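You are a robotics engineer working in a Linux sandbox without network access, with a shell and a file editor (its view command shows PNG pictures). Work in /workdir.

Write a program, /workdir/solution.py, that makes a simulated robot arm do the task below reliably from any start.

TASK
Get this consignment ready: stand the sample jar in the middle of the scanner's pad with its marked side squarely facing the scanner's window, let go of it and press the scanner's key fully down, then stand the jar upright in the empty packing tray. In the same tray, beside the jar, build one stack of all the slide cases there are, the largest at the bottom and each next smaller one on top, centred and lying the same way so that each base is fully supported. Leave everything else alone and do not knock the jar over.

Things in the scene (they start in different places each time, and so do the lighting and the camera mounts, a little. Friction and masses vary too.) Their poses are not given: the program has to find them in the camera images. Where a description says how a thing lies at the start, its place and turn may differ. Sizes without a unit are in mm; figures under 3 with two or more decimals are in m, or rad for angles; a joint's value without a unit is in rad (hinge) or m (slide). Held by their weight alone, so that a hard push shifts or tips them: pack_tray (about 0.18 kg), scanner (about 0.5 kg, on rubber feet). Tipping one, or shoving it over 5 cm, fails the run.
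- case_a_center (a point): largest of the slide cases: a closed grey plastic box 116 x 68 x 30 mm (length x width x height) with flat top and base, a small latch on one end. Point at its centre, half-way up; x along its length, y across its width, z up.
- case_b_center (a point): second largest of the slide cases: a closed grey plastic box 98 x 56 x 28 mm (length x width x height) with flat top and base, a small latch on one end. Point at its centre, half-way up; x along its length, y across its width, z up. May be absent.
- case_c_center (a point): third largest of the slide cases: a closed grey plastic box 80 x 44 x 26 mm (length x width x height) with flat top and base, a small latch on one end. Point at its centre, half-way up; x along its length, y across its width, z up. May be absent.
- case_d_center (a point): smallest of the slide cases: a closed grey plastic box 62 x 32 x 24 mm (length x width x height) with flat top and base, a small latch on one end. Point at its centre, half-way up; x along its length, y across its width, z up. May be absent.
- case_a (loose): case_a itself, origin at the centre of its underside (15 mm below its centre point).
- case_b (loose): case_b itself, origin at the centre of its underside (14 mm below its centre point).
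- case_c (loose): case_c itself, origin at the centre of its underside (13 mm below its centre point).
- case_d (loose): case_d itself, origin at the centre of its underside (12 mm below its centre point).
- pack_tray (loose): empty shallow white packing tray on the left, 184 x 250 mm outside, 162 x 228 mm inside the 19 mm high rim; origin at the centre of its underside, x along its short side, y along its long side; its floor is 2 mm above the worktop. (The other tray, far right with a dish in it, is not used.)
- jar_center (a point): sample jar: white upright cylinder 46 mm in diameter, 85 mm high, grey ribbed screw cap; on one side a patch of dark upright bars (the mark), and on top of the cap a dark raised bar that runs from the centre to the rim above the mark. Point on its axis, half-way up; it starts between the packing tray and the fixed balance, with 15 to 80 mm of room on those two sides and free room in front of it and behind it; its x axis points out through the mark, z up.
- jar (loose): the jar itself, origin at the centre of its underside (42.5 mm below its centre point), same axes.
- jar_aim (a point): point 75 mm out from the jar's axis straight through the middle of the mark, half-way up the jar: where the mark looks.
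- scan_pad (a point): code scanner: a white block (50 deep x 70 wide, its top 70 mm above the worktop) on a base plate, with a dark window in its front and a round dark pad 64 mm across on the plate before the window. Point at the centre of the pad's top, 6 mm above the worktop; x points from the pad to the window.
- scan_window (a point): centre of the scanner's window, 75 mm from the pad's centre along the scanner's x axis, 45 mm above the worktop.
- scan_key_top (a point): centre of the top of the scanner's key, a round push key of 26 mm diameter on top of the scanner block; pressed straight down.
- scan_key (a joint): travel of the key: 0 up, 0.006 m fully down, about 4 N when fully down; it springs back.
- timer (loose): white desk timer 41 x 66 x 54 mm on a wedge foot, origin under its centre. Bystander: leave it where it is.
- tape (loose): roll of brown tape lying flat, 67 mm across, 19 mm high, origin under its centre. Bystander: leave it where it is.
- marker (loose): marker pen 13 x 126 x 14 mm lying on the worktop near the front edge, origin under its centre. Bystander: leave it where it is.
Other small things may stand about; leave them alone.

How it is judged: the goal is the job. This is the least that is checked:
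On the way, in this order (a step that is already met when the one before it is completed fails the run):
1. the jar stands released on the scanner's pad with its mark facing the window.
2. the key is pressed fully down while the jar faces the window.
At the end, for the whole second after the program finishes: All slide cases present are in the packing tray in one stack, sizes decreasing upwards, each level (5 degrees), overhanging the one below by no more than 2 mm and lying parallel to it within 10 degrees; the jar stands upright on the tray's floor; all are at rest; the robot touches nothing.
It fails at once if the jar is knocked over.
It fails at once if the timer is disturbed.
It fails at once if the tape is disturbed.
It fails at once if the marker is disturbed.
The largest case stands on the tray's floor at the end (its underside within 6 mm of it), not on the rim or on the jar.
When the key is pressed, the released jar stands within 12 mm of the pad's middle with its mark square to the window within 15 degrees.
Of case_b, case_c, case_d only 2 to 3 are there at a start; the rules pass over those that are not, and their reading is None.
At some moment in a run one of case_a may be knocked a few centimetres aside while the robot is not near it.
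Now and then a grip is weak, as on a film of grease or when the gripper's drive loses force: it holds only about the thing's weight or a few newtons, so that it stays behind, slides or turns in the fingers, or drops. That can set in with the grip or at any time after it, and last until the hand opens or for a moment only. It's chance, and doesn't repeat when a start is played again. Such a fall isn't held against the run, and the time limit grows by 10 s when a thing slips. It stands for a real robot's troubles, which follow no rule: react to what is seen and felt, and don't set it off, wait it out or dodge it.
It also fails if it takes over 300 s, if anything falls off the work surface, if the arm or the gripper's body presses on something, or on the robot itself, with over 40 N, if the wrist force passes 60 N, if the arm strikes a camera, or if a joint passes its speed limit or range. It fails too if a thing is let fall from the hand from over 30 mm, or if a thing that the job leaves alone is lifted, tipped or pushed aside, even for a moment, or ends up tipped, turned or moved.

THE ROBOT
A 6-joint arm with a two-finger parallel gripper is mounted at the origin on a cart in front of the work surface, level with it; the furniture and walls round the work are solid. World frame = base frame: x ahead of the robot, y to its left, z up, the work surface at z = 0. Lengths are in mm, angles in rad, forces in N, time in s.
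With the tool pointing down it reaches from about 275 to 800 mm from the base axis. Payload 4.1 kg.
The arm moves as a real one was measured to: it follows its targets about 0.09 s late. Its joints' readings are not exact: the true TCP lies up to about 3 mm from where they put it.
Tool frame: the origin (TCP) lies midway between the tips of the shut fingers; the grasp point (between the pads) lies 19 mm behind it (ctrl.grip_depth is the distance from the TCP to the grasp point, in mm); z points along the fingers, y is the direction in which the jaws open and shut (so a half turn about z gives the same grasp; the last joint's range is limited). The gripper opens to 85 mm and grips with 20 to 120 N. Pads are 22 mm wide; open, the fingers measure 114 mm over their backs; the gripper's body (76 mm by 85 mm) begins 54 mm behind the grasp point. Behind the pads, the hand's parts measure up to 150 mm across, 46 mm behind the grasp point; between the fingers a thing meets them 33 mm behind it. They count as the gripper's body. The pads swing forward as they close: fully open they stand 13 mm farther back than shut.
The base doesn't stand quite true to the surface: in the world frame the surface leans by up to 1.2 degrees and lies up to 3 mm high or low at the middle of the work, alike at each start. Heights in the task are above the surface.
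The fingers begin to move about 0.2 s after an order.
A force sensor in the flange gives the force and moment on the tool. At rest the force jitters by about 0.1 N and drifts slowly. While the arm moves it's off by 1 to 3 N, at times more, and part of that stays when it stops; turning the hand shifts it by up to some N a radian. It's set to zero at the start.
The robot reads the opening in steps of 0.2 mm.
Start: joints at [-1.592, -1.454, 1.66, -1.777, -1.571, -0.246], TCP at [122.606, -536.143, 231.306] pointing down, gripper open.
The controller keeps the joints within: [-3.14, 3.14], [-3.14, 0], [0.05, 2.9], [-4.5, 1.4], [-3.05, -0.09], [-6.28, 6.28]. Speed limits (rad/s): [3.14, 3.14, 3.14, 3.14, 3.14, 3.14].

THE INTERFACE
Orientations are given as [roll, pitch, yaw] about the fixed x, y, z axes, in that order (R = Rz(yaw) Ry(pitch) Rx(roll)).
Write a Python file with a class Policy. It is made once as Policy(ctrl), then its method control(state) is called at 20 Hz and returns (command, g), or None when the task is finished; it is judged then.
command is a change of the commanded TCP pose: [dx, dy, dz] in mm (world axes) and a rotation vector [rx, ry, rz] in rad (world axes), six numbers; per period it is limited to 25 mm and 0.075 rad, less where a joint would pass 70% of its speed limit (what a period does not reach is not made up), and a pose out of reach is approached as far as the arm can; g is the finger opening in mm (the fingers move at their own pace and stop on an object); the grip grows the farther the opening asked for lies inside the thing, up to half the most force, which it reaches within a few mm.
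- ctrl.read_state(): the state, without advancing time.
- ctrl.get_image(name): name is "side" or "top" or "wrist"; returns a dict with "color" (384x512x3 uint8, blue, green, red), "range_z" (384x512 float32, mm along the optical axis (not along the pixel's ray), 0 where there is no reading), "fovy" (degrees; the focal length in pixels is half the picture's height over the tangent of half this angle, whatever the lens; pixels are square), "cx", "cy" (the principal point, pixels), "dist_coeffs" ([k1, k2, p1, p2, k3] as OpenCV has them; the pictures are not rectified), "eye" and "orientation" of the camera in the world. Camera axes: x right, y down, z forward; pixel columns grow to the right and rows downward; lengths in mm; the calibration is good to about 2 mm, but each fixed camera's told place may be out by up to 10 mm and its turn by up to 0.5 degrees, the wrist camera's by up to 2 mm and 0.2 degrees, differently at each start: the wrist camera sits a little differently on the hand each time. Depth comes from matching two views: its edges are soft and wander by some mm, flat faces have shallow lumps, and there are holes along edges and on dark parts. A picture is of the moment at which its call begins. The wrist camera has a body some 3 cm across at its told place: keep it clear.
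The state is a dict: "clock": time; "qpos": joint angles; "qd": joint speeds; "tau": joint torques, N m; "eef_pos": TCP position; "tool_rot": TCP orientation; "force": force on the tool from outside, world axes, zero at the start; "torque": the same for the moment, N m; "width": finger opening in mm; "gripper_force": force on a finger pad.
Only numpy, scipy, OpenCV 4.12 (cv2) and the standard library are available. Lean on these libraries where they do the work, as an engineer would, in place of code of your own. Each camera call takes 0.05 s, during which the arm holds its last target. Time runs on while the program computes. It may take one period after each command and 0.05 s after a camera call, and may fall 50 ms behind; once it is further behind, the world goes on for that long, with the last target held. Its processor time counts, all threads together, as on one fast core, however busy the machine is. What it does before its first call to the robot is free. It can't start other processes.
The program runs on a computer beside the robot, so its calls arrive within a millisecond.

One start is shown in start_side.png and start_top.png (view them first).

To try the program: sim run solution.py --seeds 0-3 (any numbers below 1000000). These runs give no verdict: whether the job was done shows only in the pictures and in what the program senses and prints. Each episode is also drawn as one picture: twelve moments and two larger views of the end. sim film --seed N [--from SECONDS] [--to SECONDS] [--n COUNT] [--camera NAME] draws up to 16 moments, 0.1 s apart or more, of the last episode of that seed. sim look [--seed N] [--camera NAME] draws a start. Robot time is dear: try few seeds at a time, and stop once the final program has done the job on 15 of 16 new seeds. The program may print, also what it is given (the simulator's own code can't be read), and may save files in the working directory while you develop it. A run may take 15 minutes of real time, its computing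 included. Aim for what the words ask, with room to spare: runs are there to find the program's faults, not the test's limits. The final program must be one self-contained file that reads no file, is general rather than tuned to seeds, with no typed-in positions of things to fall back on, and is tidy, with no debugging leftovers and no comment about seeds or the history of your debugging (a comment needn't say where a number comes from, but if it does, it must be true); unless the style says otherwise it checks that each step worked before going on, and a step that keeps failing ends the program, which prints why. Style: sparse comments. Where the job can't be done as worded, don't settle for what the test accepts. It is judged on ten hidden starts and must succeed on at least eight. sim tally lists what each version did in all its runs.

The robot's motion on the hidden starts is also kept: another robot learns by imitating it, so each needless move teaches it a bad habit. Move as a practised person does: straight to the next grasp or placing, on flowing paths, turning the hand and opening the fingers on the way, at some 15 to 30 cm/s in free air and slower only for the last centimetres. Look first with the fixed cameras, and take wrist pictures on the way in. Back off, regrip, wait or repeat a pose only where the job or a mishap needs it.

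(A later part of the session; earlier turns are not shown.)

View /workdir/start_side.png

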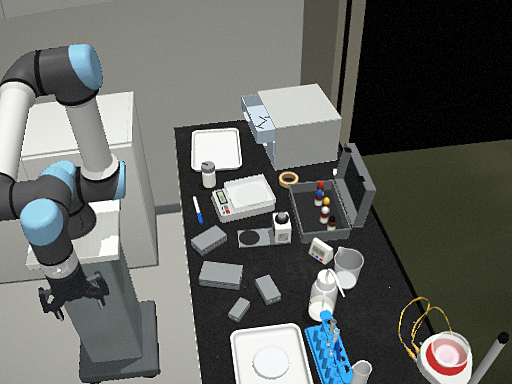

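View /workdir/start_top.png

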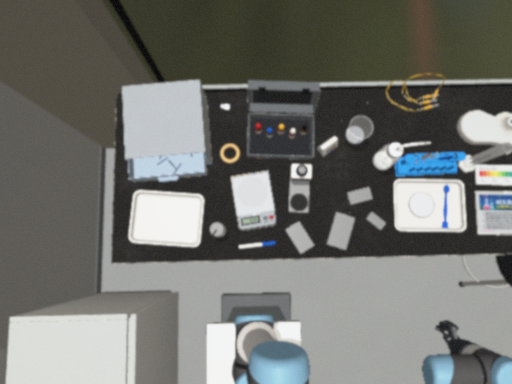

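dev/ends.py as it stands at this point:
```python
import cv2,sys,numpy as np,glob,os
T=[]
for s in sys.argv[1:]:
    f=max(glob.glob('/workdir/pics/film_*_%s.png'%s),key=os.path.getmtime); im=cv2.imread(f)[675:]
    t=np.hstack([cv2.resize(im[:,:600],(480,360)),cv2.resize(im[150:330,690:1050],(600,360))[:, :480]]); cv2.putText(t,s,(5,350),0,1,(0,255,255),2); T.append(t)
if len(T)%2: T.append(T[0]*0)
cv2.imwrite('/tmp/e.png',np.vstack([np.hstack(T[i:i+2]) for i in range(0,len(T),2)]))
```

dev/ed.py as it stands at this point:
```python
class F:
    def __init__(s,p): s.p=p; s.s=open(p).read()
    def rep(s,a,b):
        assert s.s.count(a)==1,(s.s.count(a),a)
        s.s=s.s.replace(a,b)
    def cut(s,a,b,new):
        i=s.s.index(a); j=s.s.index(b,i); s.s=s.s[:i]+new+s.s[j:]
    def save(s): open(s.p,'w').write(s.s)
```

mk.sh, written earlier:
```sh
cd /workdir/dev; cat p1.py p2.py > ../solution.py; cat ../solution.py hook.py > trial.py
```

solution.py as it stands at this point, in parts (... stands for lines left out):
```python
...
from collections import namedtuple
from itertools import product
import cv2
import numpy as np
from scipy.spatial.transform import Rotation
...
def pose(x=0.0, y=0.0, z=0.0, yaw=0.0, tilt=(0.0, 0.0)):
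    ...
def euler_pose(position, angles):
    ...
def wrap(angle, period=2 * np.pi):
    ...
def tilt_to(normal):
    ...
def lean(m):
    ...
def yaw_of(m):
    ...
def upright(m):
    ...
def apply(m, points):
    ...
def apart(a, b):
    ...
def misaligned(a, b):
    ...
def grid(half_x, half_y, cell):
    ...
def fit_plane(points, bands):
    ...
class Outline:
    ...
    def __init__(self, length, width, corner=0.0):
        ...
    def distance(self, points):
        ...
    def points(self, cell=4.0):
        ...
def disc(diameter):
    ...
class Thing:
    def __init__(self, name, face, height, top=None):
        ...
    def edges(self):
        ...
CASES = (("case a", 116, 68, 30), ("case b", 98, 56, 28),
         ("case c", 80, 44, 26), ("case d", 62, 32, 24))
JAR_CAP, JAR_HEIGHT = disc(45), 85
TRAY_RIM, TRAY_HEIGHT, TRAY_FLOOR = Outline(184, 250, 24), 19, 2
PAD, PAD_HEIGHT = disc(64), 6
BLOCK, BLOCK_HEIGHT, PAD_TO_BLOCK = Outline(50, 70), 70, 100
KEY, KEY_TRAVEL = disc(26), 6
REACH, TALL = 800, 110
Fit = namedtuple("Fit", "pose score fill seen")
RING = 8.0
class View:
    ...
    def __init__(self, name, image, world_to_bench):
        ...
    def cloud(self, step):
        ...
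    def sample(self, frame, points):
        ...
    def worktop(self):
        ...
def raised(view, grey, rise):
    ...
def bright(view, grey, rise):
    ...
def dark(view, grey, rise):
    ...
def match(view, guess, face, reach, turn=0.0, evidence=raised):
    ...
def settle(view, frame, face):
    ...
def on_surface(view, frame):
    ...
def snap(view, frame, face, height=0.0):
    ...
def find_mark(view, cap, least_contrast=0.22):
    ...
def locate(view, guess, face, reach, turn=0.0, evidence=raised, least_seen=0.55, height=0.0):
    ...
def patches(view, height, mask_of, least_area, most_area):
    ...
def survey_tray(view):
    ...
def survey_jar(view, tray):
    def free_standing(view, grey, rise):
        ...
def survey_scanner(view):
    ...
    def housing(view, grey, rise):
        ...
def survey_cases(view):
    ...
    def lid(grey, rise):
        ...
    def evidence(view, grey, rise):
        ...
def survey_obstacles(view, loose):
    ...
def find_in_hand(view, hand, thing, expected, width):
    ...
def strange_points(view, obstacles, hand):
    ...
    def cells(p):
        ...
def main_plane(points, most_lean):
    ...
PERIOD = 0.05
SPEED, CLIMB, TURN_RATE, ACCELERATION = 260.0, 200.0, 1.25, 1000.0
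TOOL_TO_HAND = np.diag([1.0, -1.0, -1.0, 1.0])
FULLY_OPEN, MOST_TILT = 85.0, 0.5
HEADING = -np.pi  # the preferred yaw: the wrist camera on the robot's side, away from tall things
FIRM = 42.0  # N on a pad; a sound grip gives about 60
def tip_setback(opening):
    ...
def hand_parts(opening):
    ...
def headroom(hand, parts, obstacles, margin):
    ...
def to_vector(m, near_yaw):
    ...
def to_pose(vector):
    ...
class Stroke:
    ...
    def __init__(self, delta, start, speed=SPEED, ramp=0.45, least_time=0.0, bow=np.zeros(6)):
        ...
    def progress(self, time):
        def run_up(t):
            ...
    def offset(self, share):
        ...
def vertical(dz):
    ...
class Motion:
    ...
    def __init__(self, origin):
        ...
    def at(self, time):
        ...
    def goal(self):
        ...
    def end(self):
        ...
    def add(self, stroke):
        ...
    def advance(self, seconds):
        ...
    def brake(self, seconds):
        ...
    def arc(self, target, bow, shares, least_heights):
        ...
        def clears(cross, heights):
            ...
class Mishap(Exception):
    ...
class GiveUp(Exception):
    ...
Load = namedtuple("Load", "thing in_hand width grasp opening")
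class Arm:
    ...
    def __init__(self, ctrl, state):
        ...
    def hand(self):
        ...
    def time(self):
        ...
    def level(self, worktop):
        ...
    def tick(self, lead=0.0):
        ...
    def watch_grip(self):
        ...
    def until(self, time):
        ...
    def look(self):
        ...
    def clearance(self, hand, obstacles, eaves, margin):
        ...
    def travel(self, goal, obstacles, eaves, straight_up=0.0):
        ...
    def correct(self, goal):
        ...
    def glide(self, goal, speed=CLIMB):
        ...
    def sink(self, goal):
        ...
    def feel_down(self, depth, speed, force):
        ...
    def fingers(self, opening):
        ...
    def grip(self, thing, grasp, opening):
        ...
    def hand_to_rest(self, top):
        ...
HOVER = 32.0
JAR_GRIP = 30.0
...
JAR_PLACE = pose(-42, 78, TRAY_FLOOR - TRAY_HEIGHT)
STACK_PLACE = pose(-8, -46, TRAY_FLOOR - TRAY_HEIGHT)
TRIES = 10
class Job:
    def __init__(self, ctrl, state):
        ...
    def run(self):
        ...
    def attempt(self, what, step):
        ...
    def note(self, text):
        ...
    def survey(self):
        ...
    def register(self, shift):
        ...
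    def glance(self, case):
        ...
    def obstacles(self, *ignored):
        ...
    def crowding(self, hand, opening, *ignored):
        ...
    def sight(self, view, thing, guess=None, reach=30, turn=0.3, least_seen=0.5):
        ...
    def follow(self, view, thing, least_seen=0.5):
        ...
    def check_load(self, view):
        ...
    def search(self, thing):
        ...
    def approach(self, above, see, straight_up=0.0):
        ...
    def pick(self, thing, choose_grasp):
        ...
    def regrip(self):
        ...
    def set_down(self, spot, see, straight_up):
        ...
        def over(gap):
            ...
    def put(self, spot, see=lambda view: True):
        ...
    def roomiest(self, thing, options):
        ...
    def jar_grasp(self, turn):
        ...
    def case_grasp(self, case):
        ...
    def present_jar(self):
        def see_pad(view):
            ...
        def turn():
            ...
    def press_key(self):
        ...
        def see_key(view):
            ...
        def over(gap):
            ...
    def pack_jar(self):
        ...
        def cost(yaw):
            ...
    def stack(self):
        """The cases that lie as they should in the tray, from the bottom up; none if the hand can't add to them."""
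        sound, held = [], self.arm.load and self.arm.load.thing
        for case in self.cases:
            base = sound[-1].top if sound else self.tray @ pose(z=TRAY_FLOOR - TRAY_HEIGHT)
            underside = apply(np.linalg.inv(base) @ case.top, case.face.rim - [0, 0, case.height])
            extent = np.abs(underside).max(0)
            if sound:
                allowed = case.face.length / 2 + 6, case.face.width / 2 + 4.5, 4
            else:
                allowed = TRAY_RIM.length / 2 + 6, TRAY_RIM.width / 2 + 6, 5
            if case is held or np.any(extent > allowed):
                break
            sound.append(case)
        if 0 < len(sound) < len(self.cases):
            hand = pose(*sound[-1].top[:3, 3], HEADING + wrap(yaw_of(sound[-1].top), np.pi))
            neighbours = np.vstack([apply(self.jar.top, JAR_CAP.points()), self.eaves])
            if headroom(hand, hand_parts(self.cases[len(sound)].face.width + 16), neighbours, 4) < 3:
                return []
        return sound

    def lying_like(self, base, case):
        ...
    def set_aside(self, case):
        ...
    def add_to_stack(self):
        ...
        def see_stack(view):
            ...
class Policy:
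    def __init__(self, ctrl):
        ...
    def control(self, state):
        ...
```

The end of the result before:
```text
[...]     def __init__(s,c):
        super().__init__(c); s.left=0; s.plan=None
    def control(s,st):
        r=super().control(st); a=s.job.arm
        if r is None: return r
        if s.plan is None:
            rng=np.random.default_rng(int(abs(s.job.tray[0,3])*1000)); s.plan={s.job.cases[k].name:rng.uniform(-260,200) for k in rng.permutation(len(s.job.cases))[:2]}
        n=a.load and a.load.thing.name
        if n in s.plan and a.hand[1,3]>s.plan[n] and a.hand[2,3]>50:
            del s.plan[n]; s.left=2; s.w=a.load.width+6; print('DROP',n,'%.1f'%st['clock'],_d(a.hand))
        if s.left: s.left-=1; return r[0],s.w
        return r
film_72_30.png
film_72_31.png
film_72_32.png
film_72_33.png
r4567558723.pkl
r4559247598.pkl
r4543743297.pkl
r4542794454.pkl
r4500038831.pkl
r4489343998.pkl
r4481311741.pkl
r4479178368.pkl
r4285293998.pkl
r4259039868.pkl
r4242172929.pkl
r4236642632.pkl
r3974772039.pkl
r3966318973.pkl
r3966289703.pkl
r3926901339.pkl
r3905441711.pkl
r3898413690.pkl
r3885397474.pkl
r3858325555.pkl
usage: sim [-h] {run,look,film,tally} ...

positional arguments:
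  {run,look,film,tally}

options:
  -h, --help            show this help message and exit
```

```bash
cd /workdir && python3 - <<'E'
import cv2,numpy as np
T=[]
for s in range(30,34):
    im=cv2.imread(f'pics/film_72_{s}.png'); print(im.shape)
    T.append(im)
cv2.imwrite('/tmp/a.png',np.vstack([np.hstack(T[:2]),np.hstack(T[2:])]))
E
```

View /tmp/a.png

```text
(1125, 1200, 3)
(1125, 1200, 3)
(1125, 1200, 3)
(1125, 1200, 3)
```

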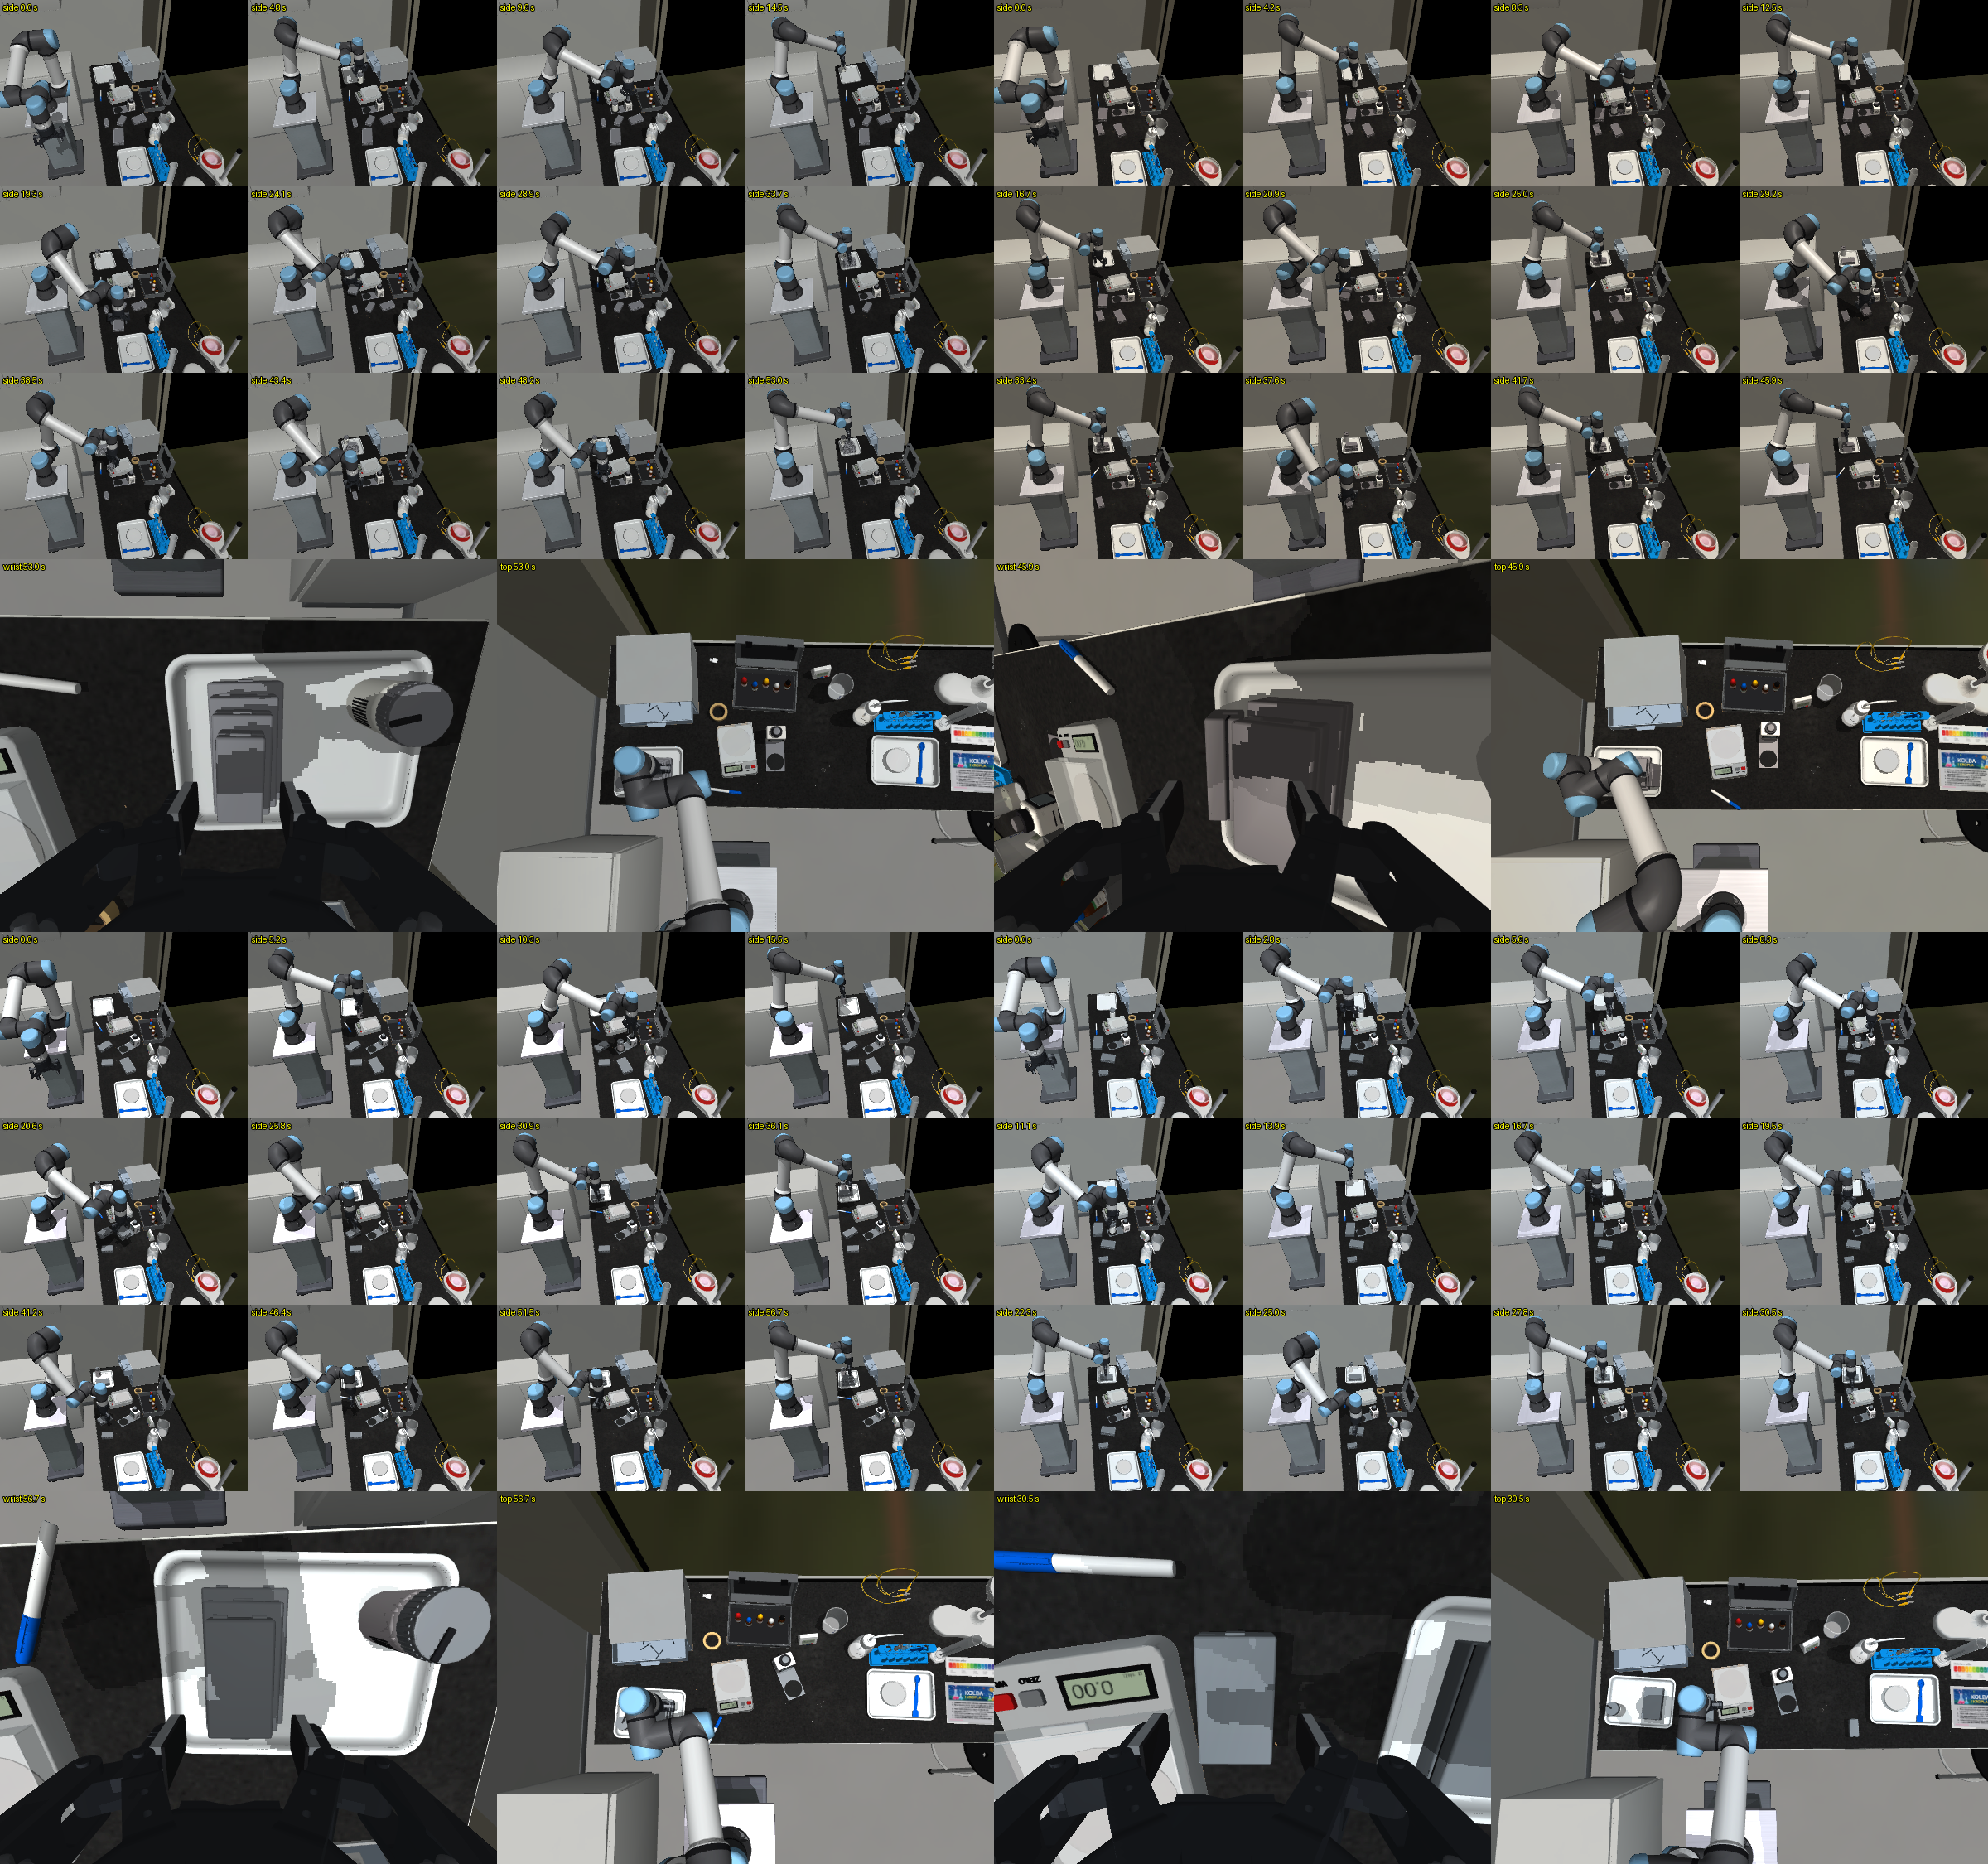

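```bash
cd /workdir && sim film --seed 32 --from 41 --to 52 --n 12 --camera wrist; sim film --seed 31 --from 18 --to 24 --n 12 --camera wrist
```

```text
picture: /workdir/pics/part_1_32.png
picture: /workdir/pics/part_2_31.png
```

View /workdir/pics/part_1_32.png

View /workdir/pics/part_2_31.png

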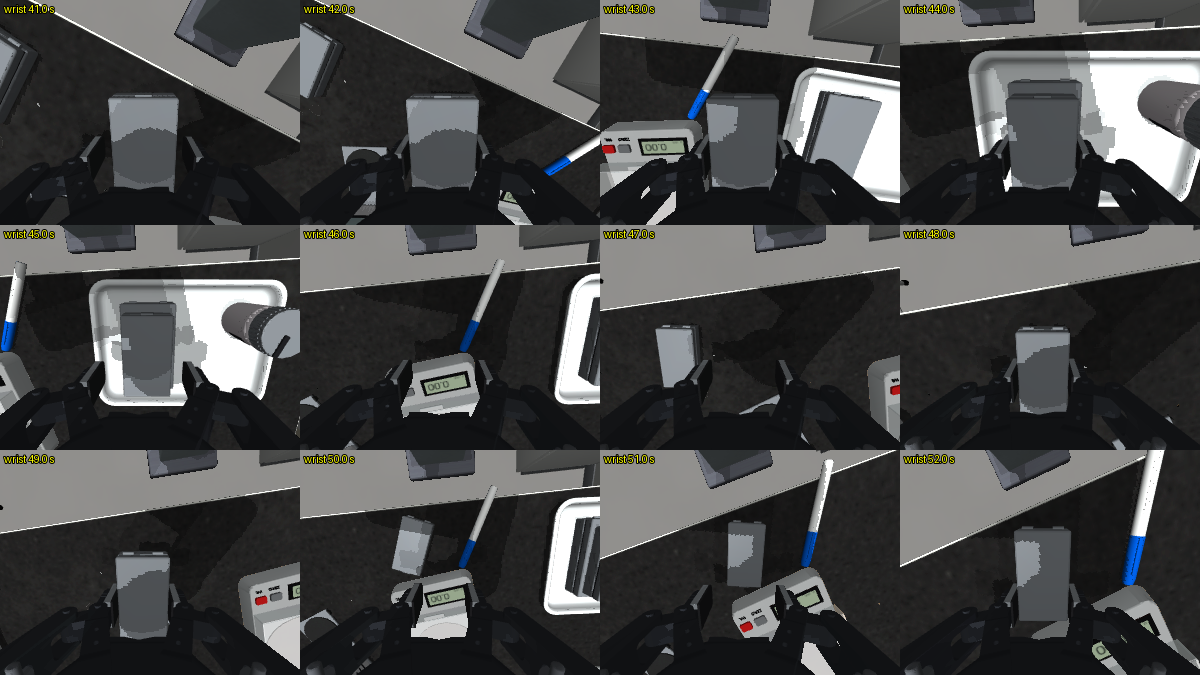

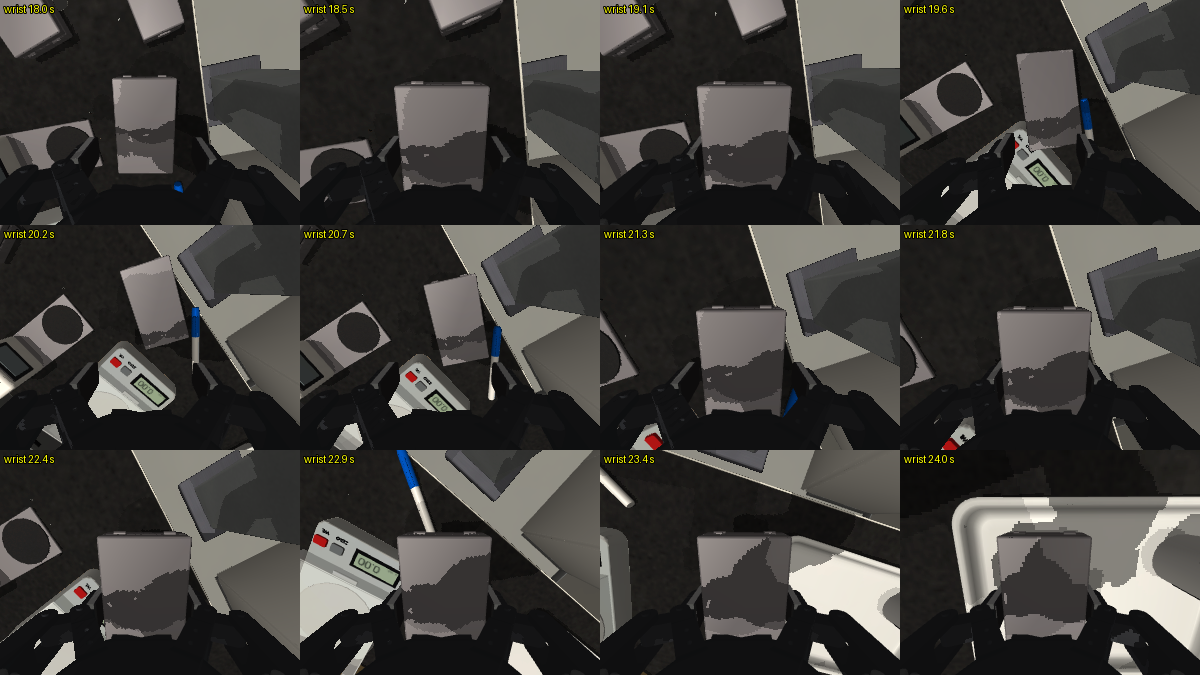

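```bash
cd /workdir && sim film --seed 32 --from 24 --to 30 --n 16 --camera wrist; sim run solution.py --seeds 40-43
```

```text
picture: /workdir/pics/part_3_32.png
seed 40: ran (53.4 s, 0.2 s of it while the program computed)
  peaks (forces smoothed over 0.04 s; joint_speed as a share of its limit): {'wrist_N': 19.08, 'joint_speed': 0.38}
  printed:
    11.7 s: the grip on the jar is weak
    30.3 s: the grip on case b is weak
    30.4 s: case b has moved in the fingers
    30.4 s: case b slipped out of the fingers
    32.1 s: the grip on case b is weak
    32.1 s: case b has moved in the fingers
    32.2 s: case b slipped out of the fingers
    42.5 s: the stack has moved by 16 mm
    Done.
seed 41: ran (40.54 s, 0.19 s of it while the program computed)
  peaks (forces smoothed over 0.04 s; joint_speed as a share of its limit): {'wrist_N': 18.9, 'joint_speed': 0.57}
  printed:
    11.1 s: the grip on the jar is weak
    11.2 s: the jar has moved in the fingers
    11.3 s: the jar slipped out of the fingers
    Done.
seed 42: ran (62.39 s, 0.19 s of it while the program computed)
  peaks (forces smoothed over 0.04 s; joint_speed as a share of its limit): {'wrist_N': 15.61, 'joint_speed': 0.44}
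  printed:
    29.0 s: the stack has moved by 34 mm
    29.0 s: the stack no longer lies well
    29.0 s: setting case b aside
    Done.
seed 43: ran (42.26 s, 0.16 s of it while the program computed)
  peaks (forces smoothed over 0.04 s; joint_speed as a share of its limit): {'wrist_N': 18.25, 'joint_speed': 0.6}
  printed:
    11.3 s: the grip on the jar is weak
    11.4 s: the jar has moved in the fingers
    11.5 s: the jar slipped out of the fingers
    21.0 s: the grip on case a is weak
    21.1 s: case a has moved in the fingers
    21.2 s: case a slipped out of the fingers
    Done.
seed 40 drawn, picture: /workdir/pics/film_84_40.png
seed 41 drawn, picture: /workdir/pics/film_84_41.png
seed 42 drawn, picture: /workdir/pics/film_84_42.png
seed 43 drawn, picture: /workdir/pics/film_84_43.png
4 run
```

```bash
cd /workdir && python3 dev/ends.py 40 41 42 43; sim film --seed 40 --from 29.5 --to 35 --n 16 --camera wrist;  sim film --seed 43 --from 10.6 --to 14.5 --n 16 --camera wrist; sim tally | tail -1
```

View /workdir/pics/part_3_32.png

View /tmp/e.png

```text
picture: /workdir/pics/part_4_40.png
picture: /workdir/pics/part_5_43.png
version 12, solution.py as it stands: 4 runs, on seeds 40-43; peak wrist force 19 N, highest fall 0 mm, largest shift of a thing to be left alone 0 mm
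```

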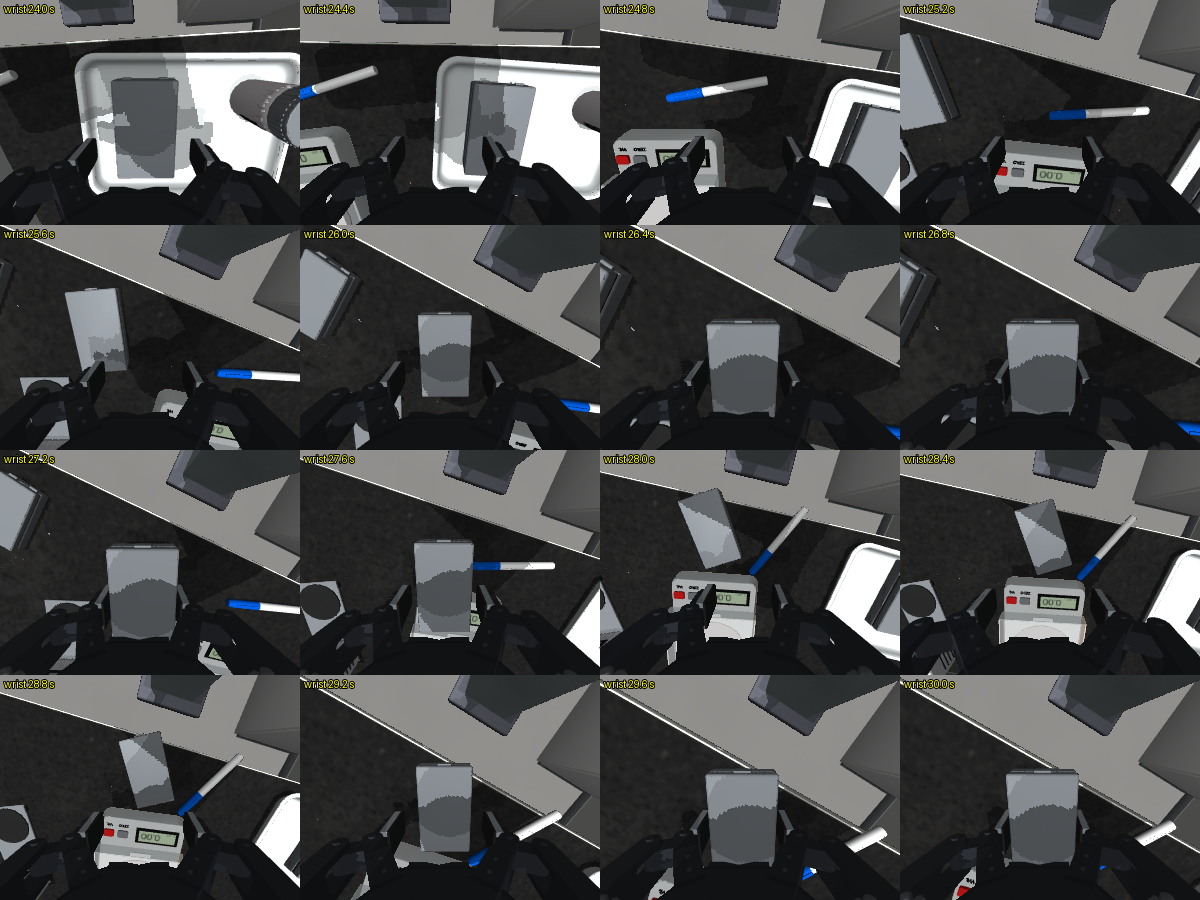

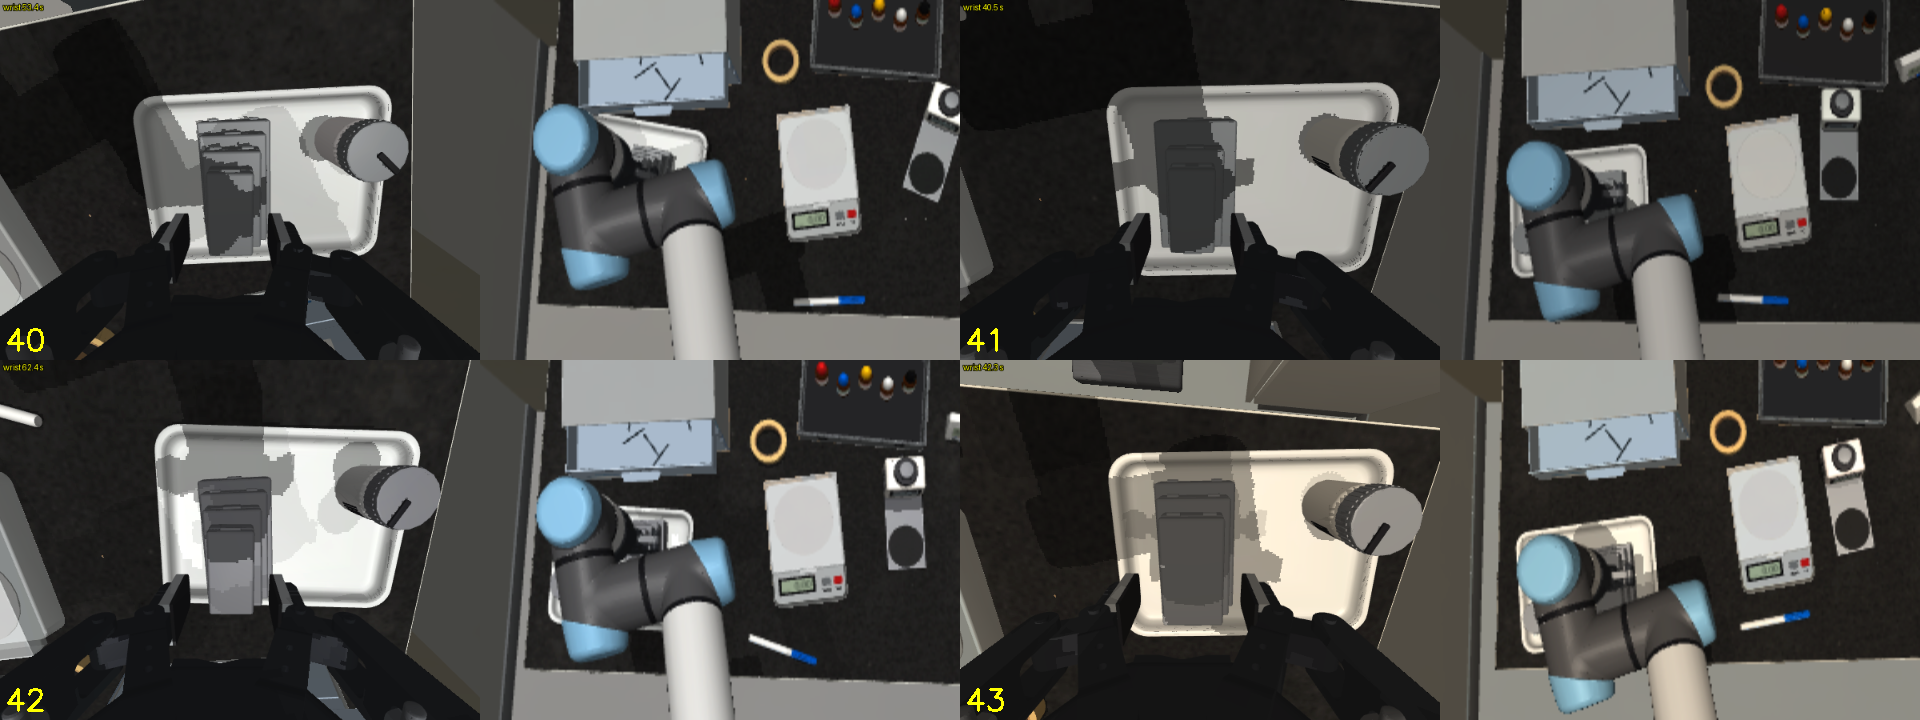

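View /workdir/pics/part_4_40.png

View /workdir/pics/part_5_43.png

```bash
cd /workdir && sim film --seed 42 --from 27 --to 42 --n 16 --camera wrist
```

View /workdir/pics/part_6_42.png

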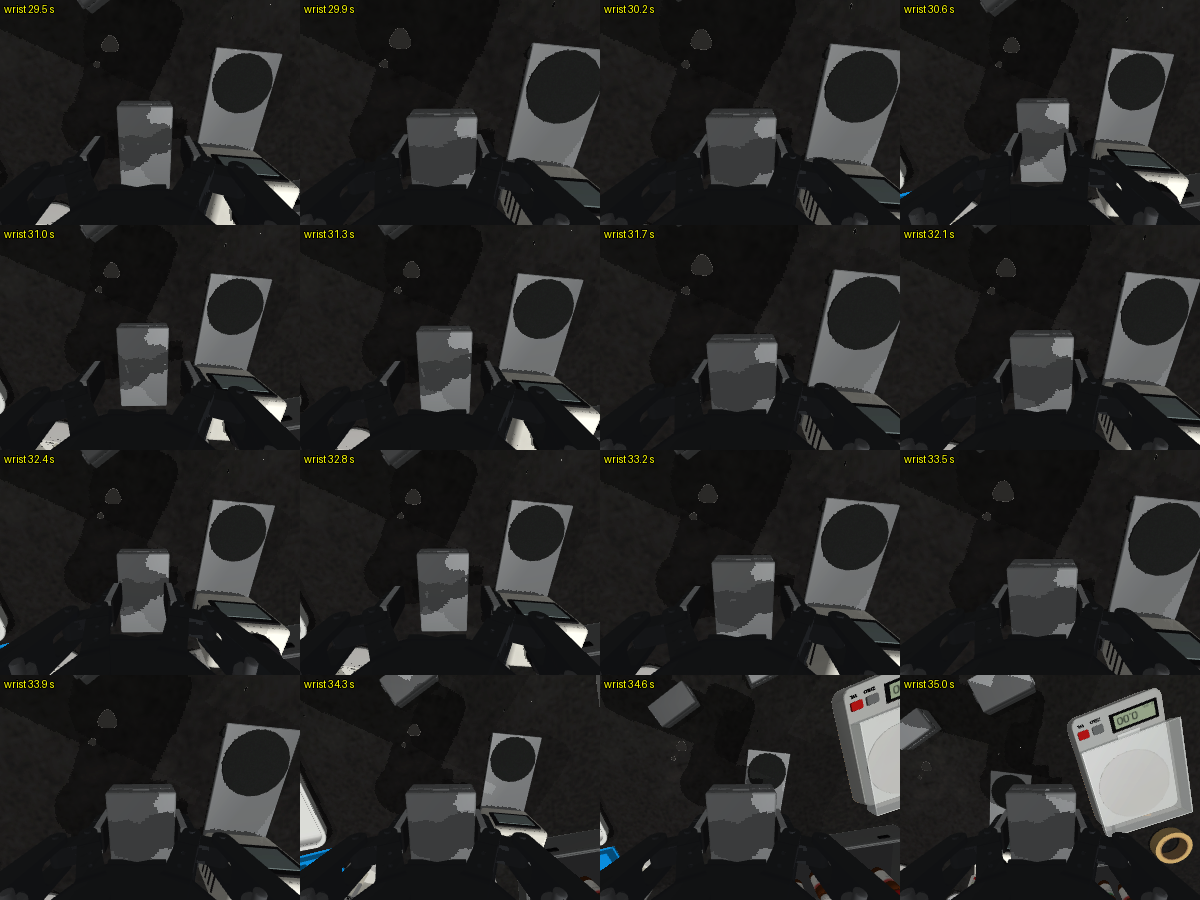

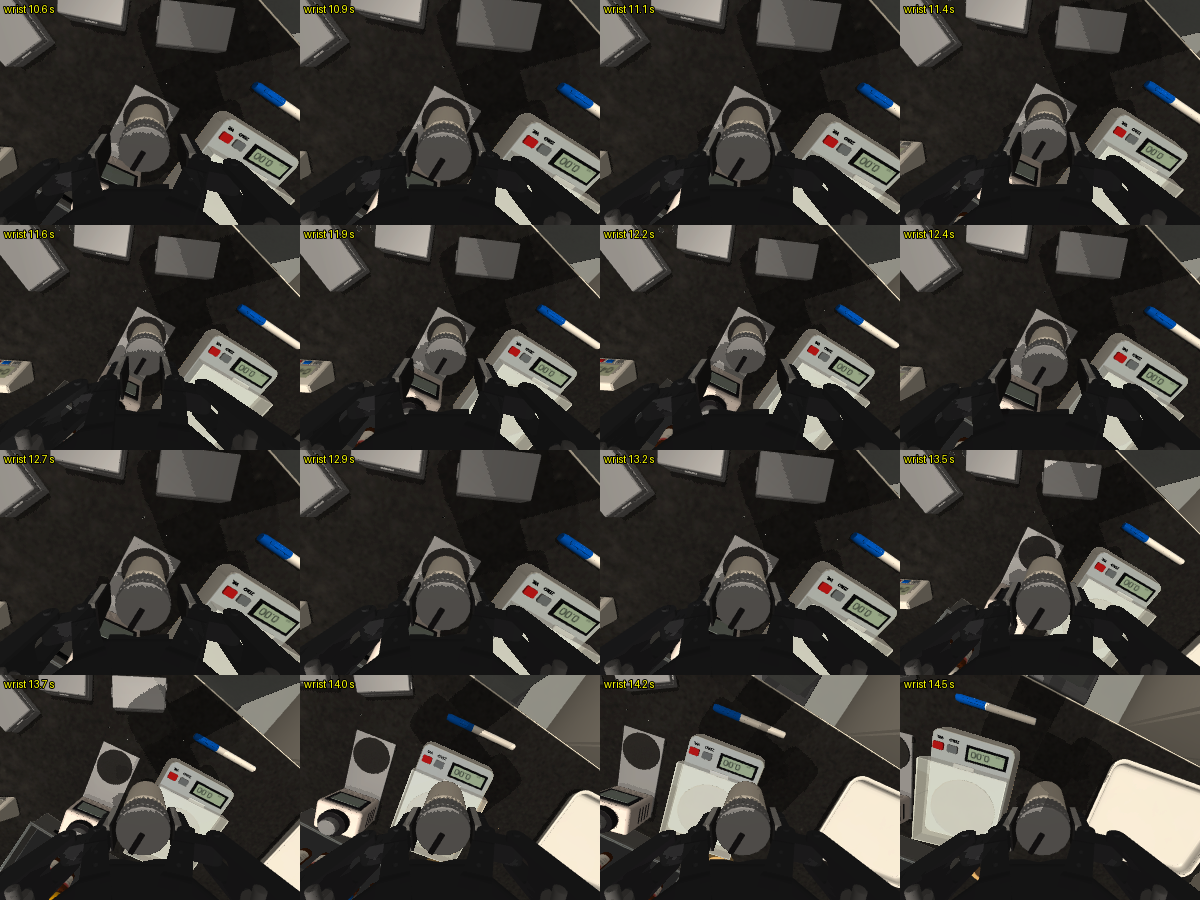

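```text
picture: /workdir/pics/part_6_42.png
```

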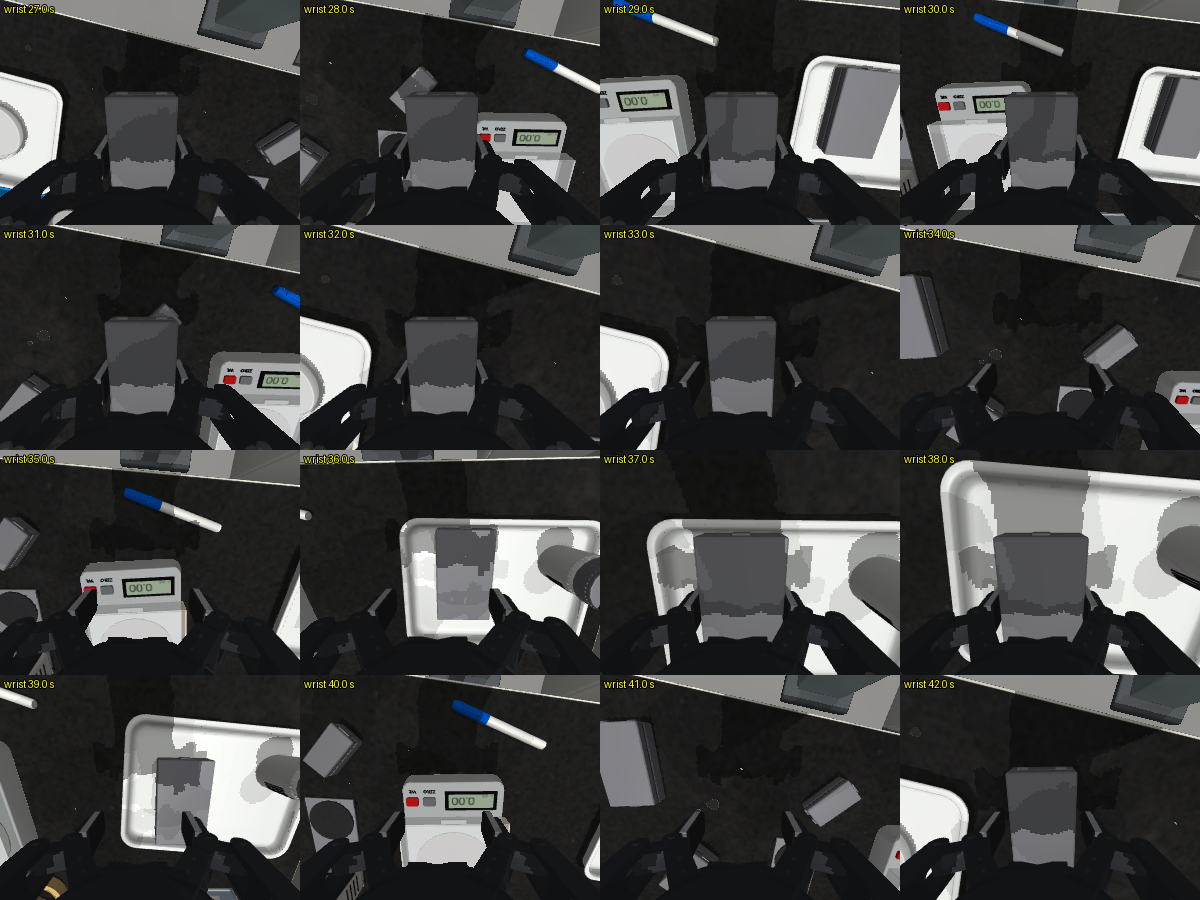

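```bash
cd /workdir && python3 - <<'E'
import sys; sys.path.insert(0,'dev')
from ed import F
f=F('dev/p2.py')
f.rep("""                allowed = TRAY_RIM.length / 2 + 6, TRAY_RIM.width / 2 + 6, 5
""","""                # A knock can shove the tray along; a case that lies flat this near it is inside it.
                allowed = TRAY_RIM.length / 2 + 40, TRAY_RIM.width / 2 + 40, 5
""")
f.save()
E
sh dev/mk.sh; sim run dev/trial.py --seeds 42; python3 dev/ends.py 42
```

View /tmp/e.png

```text
seed 42: ran (48.5 s, 0.45 s of it while the program computed)
  peaks (forces smoothed over 0.04 s; joint_speed as a share of its limit): {'wrist_N': 17.79, 'joint_speed': 0.44}
  printed:
    29.1 s: the stack has moved by 34 mm
    34.7 s: the grip on case c is weak
    34.8 s: case c slipped out of the fingers
    Done.
    REC r5013571551
    weak 4 [(34.62, 'case c', 9), (34.67, 'case c', 4), (34.73, 'case c', 3), (34.77, 'case c', 1)] (34.77, 'case c', 1)
    tray [536.1 323.6  19.    3.1   0. ] pad ['L64 [ 566.8 -192.8    6.3    4.6    0.2]'] maxcpu 107
    r[-41.8  78.3  69.  -30.6] a[-43.8 -47.8  13.5  -4. ] b[-43.2 -47.5  41.6  -4.5] c[-42.6 -47.6  67.7 174.7] d[-41.8 -47.8  91.9 175. ]
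seed 42 drawn, picture: /workdir/pics/film_85_42.png
1 run
```

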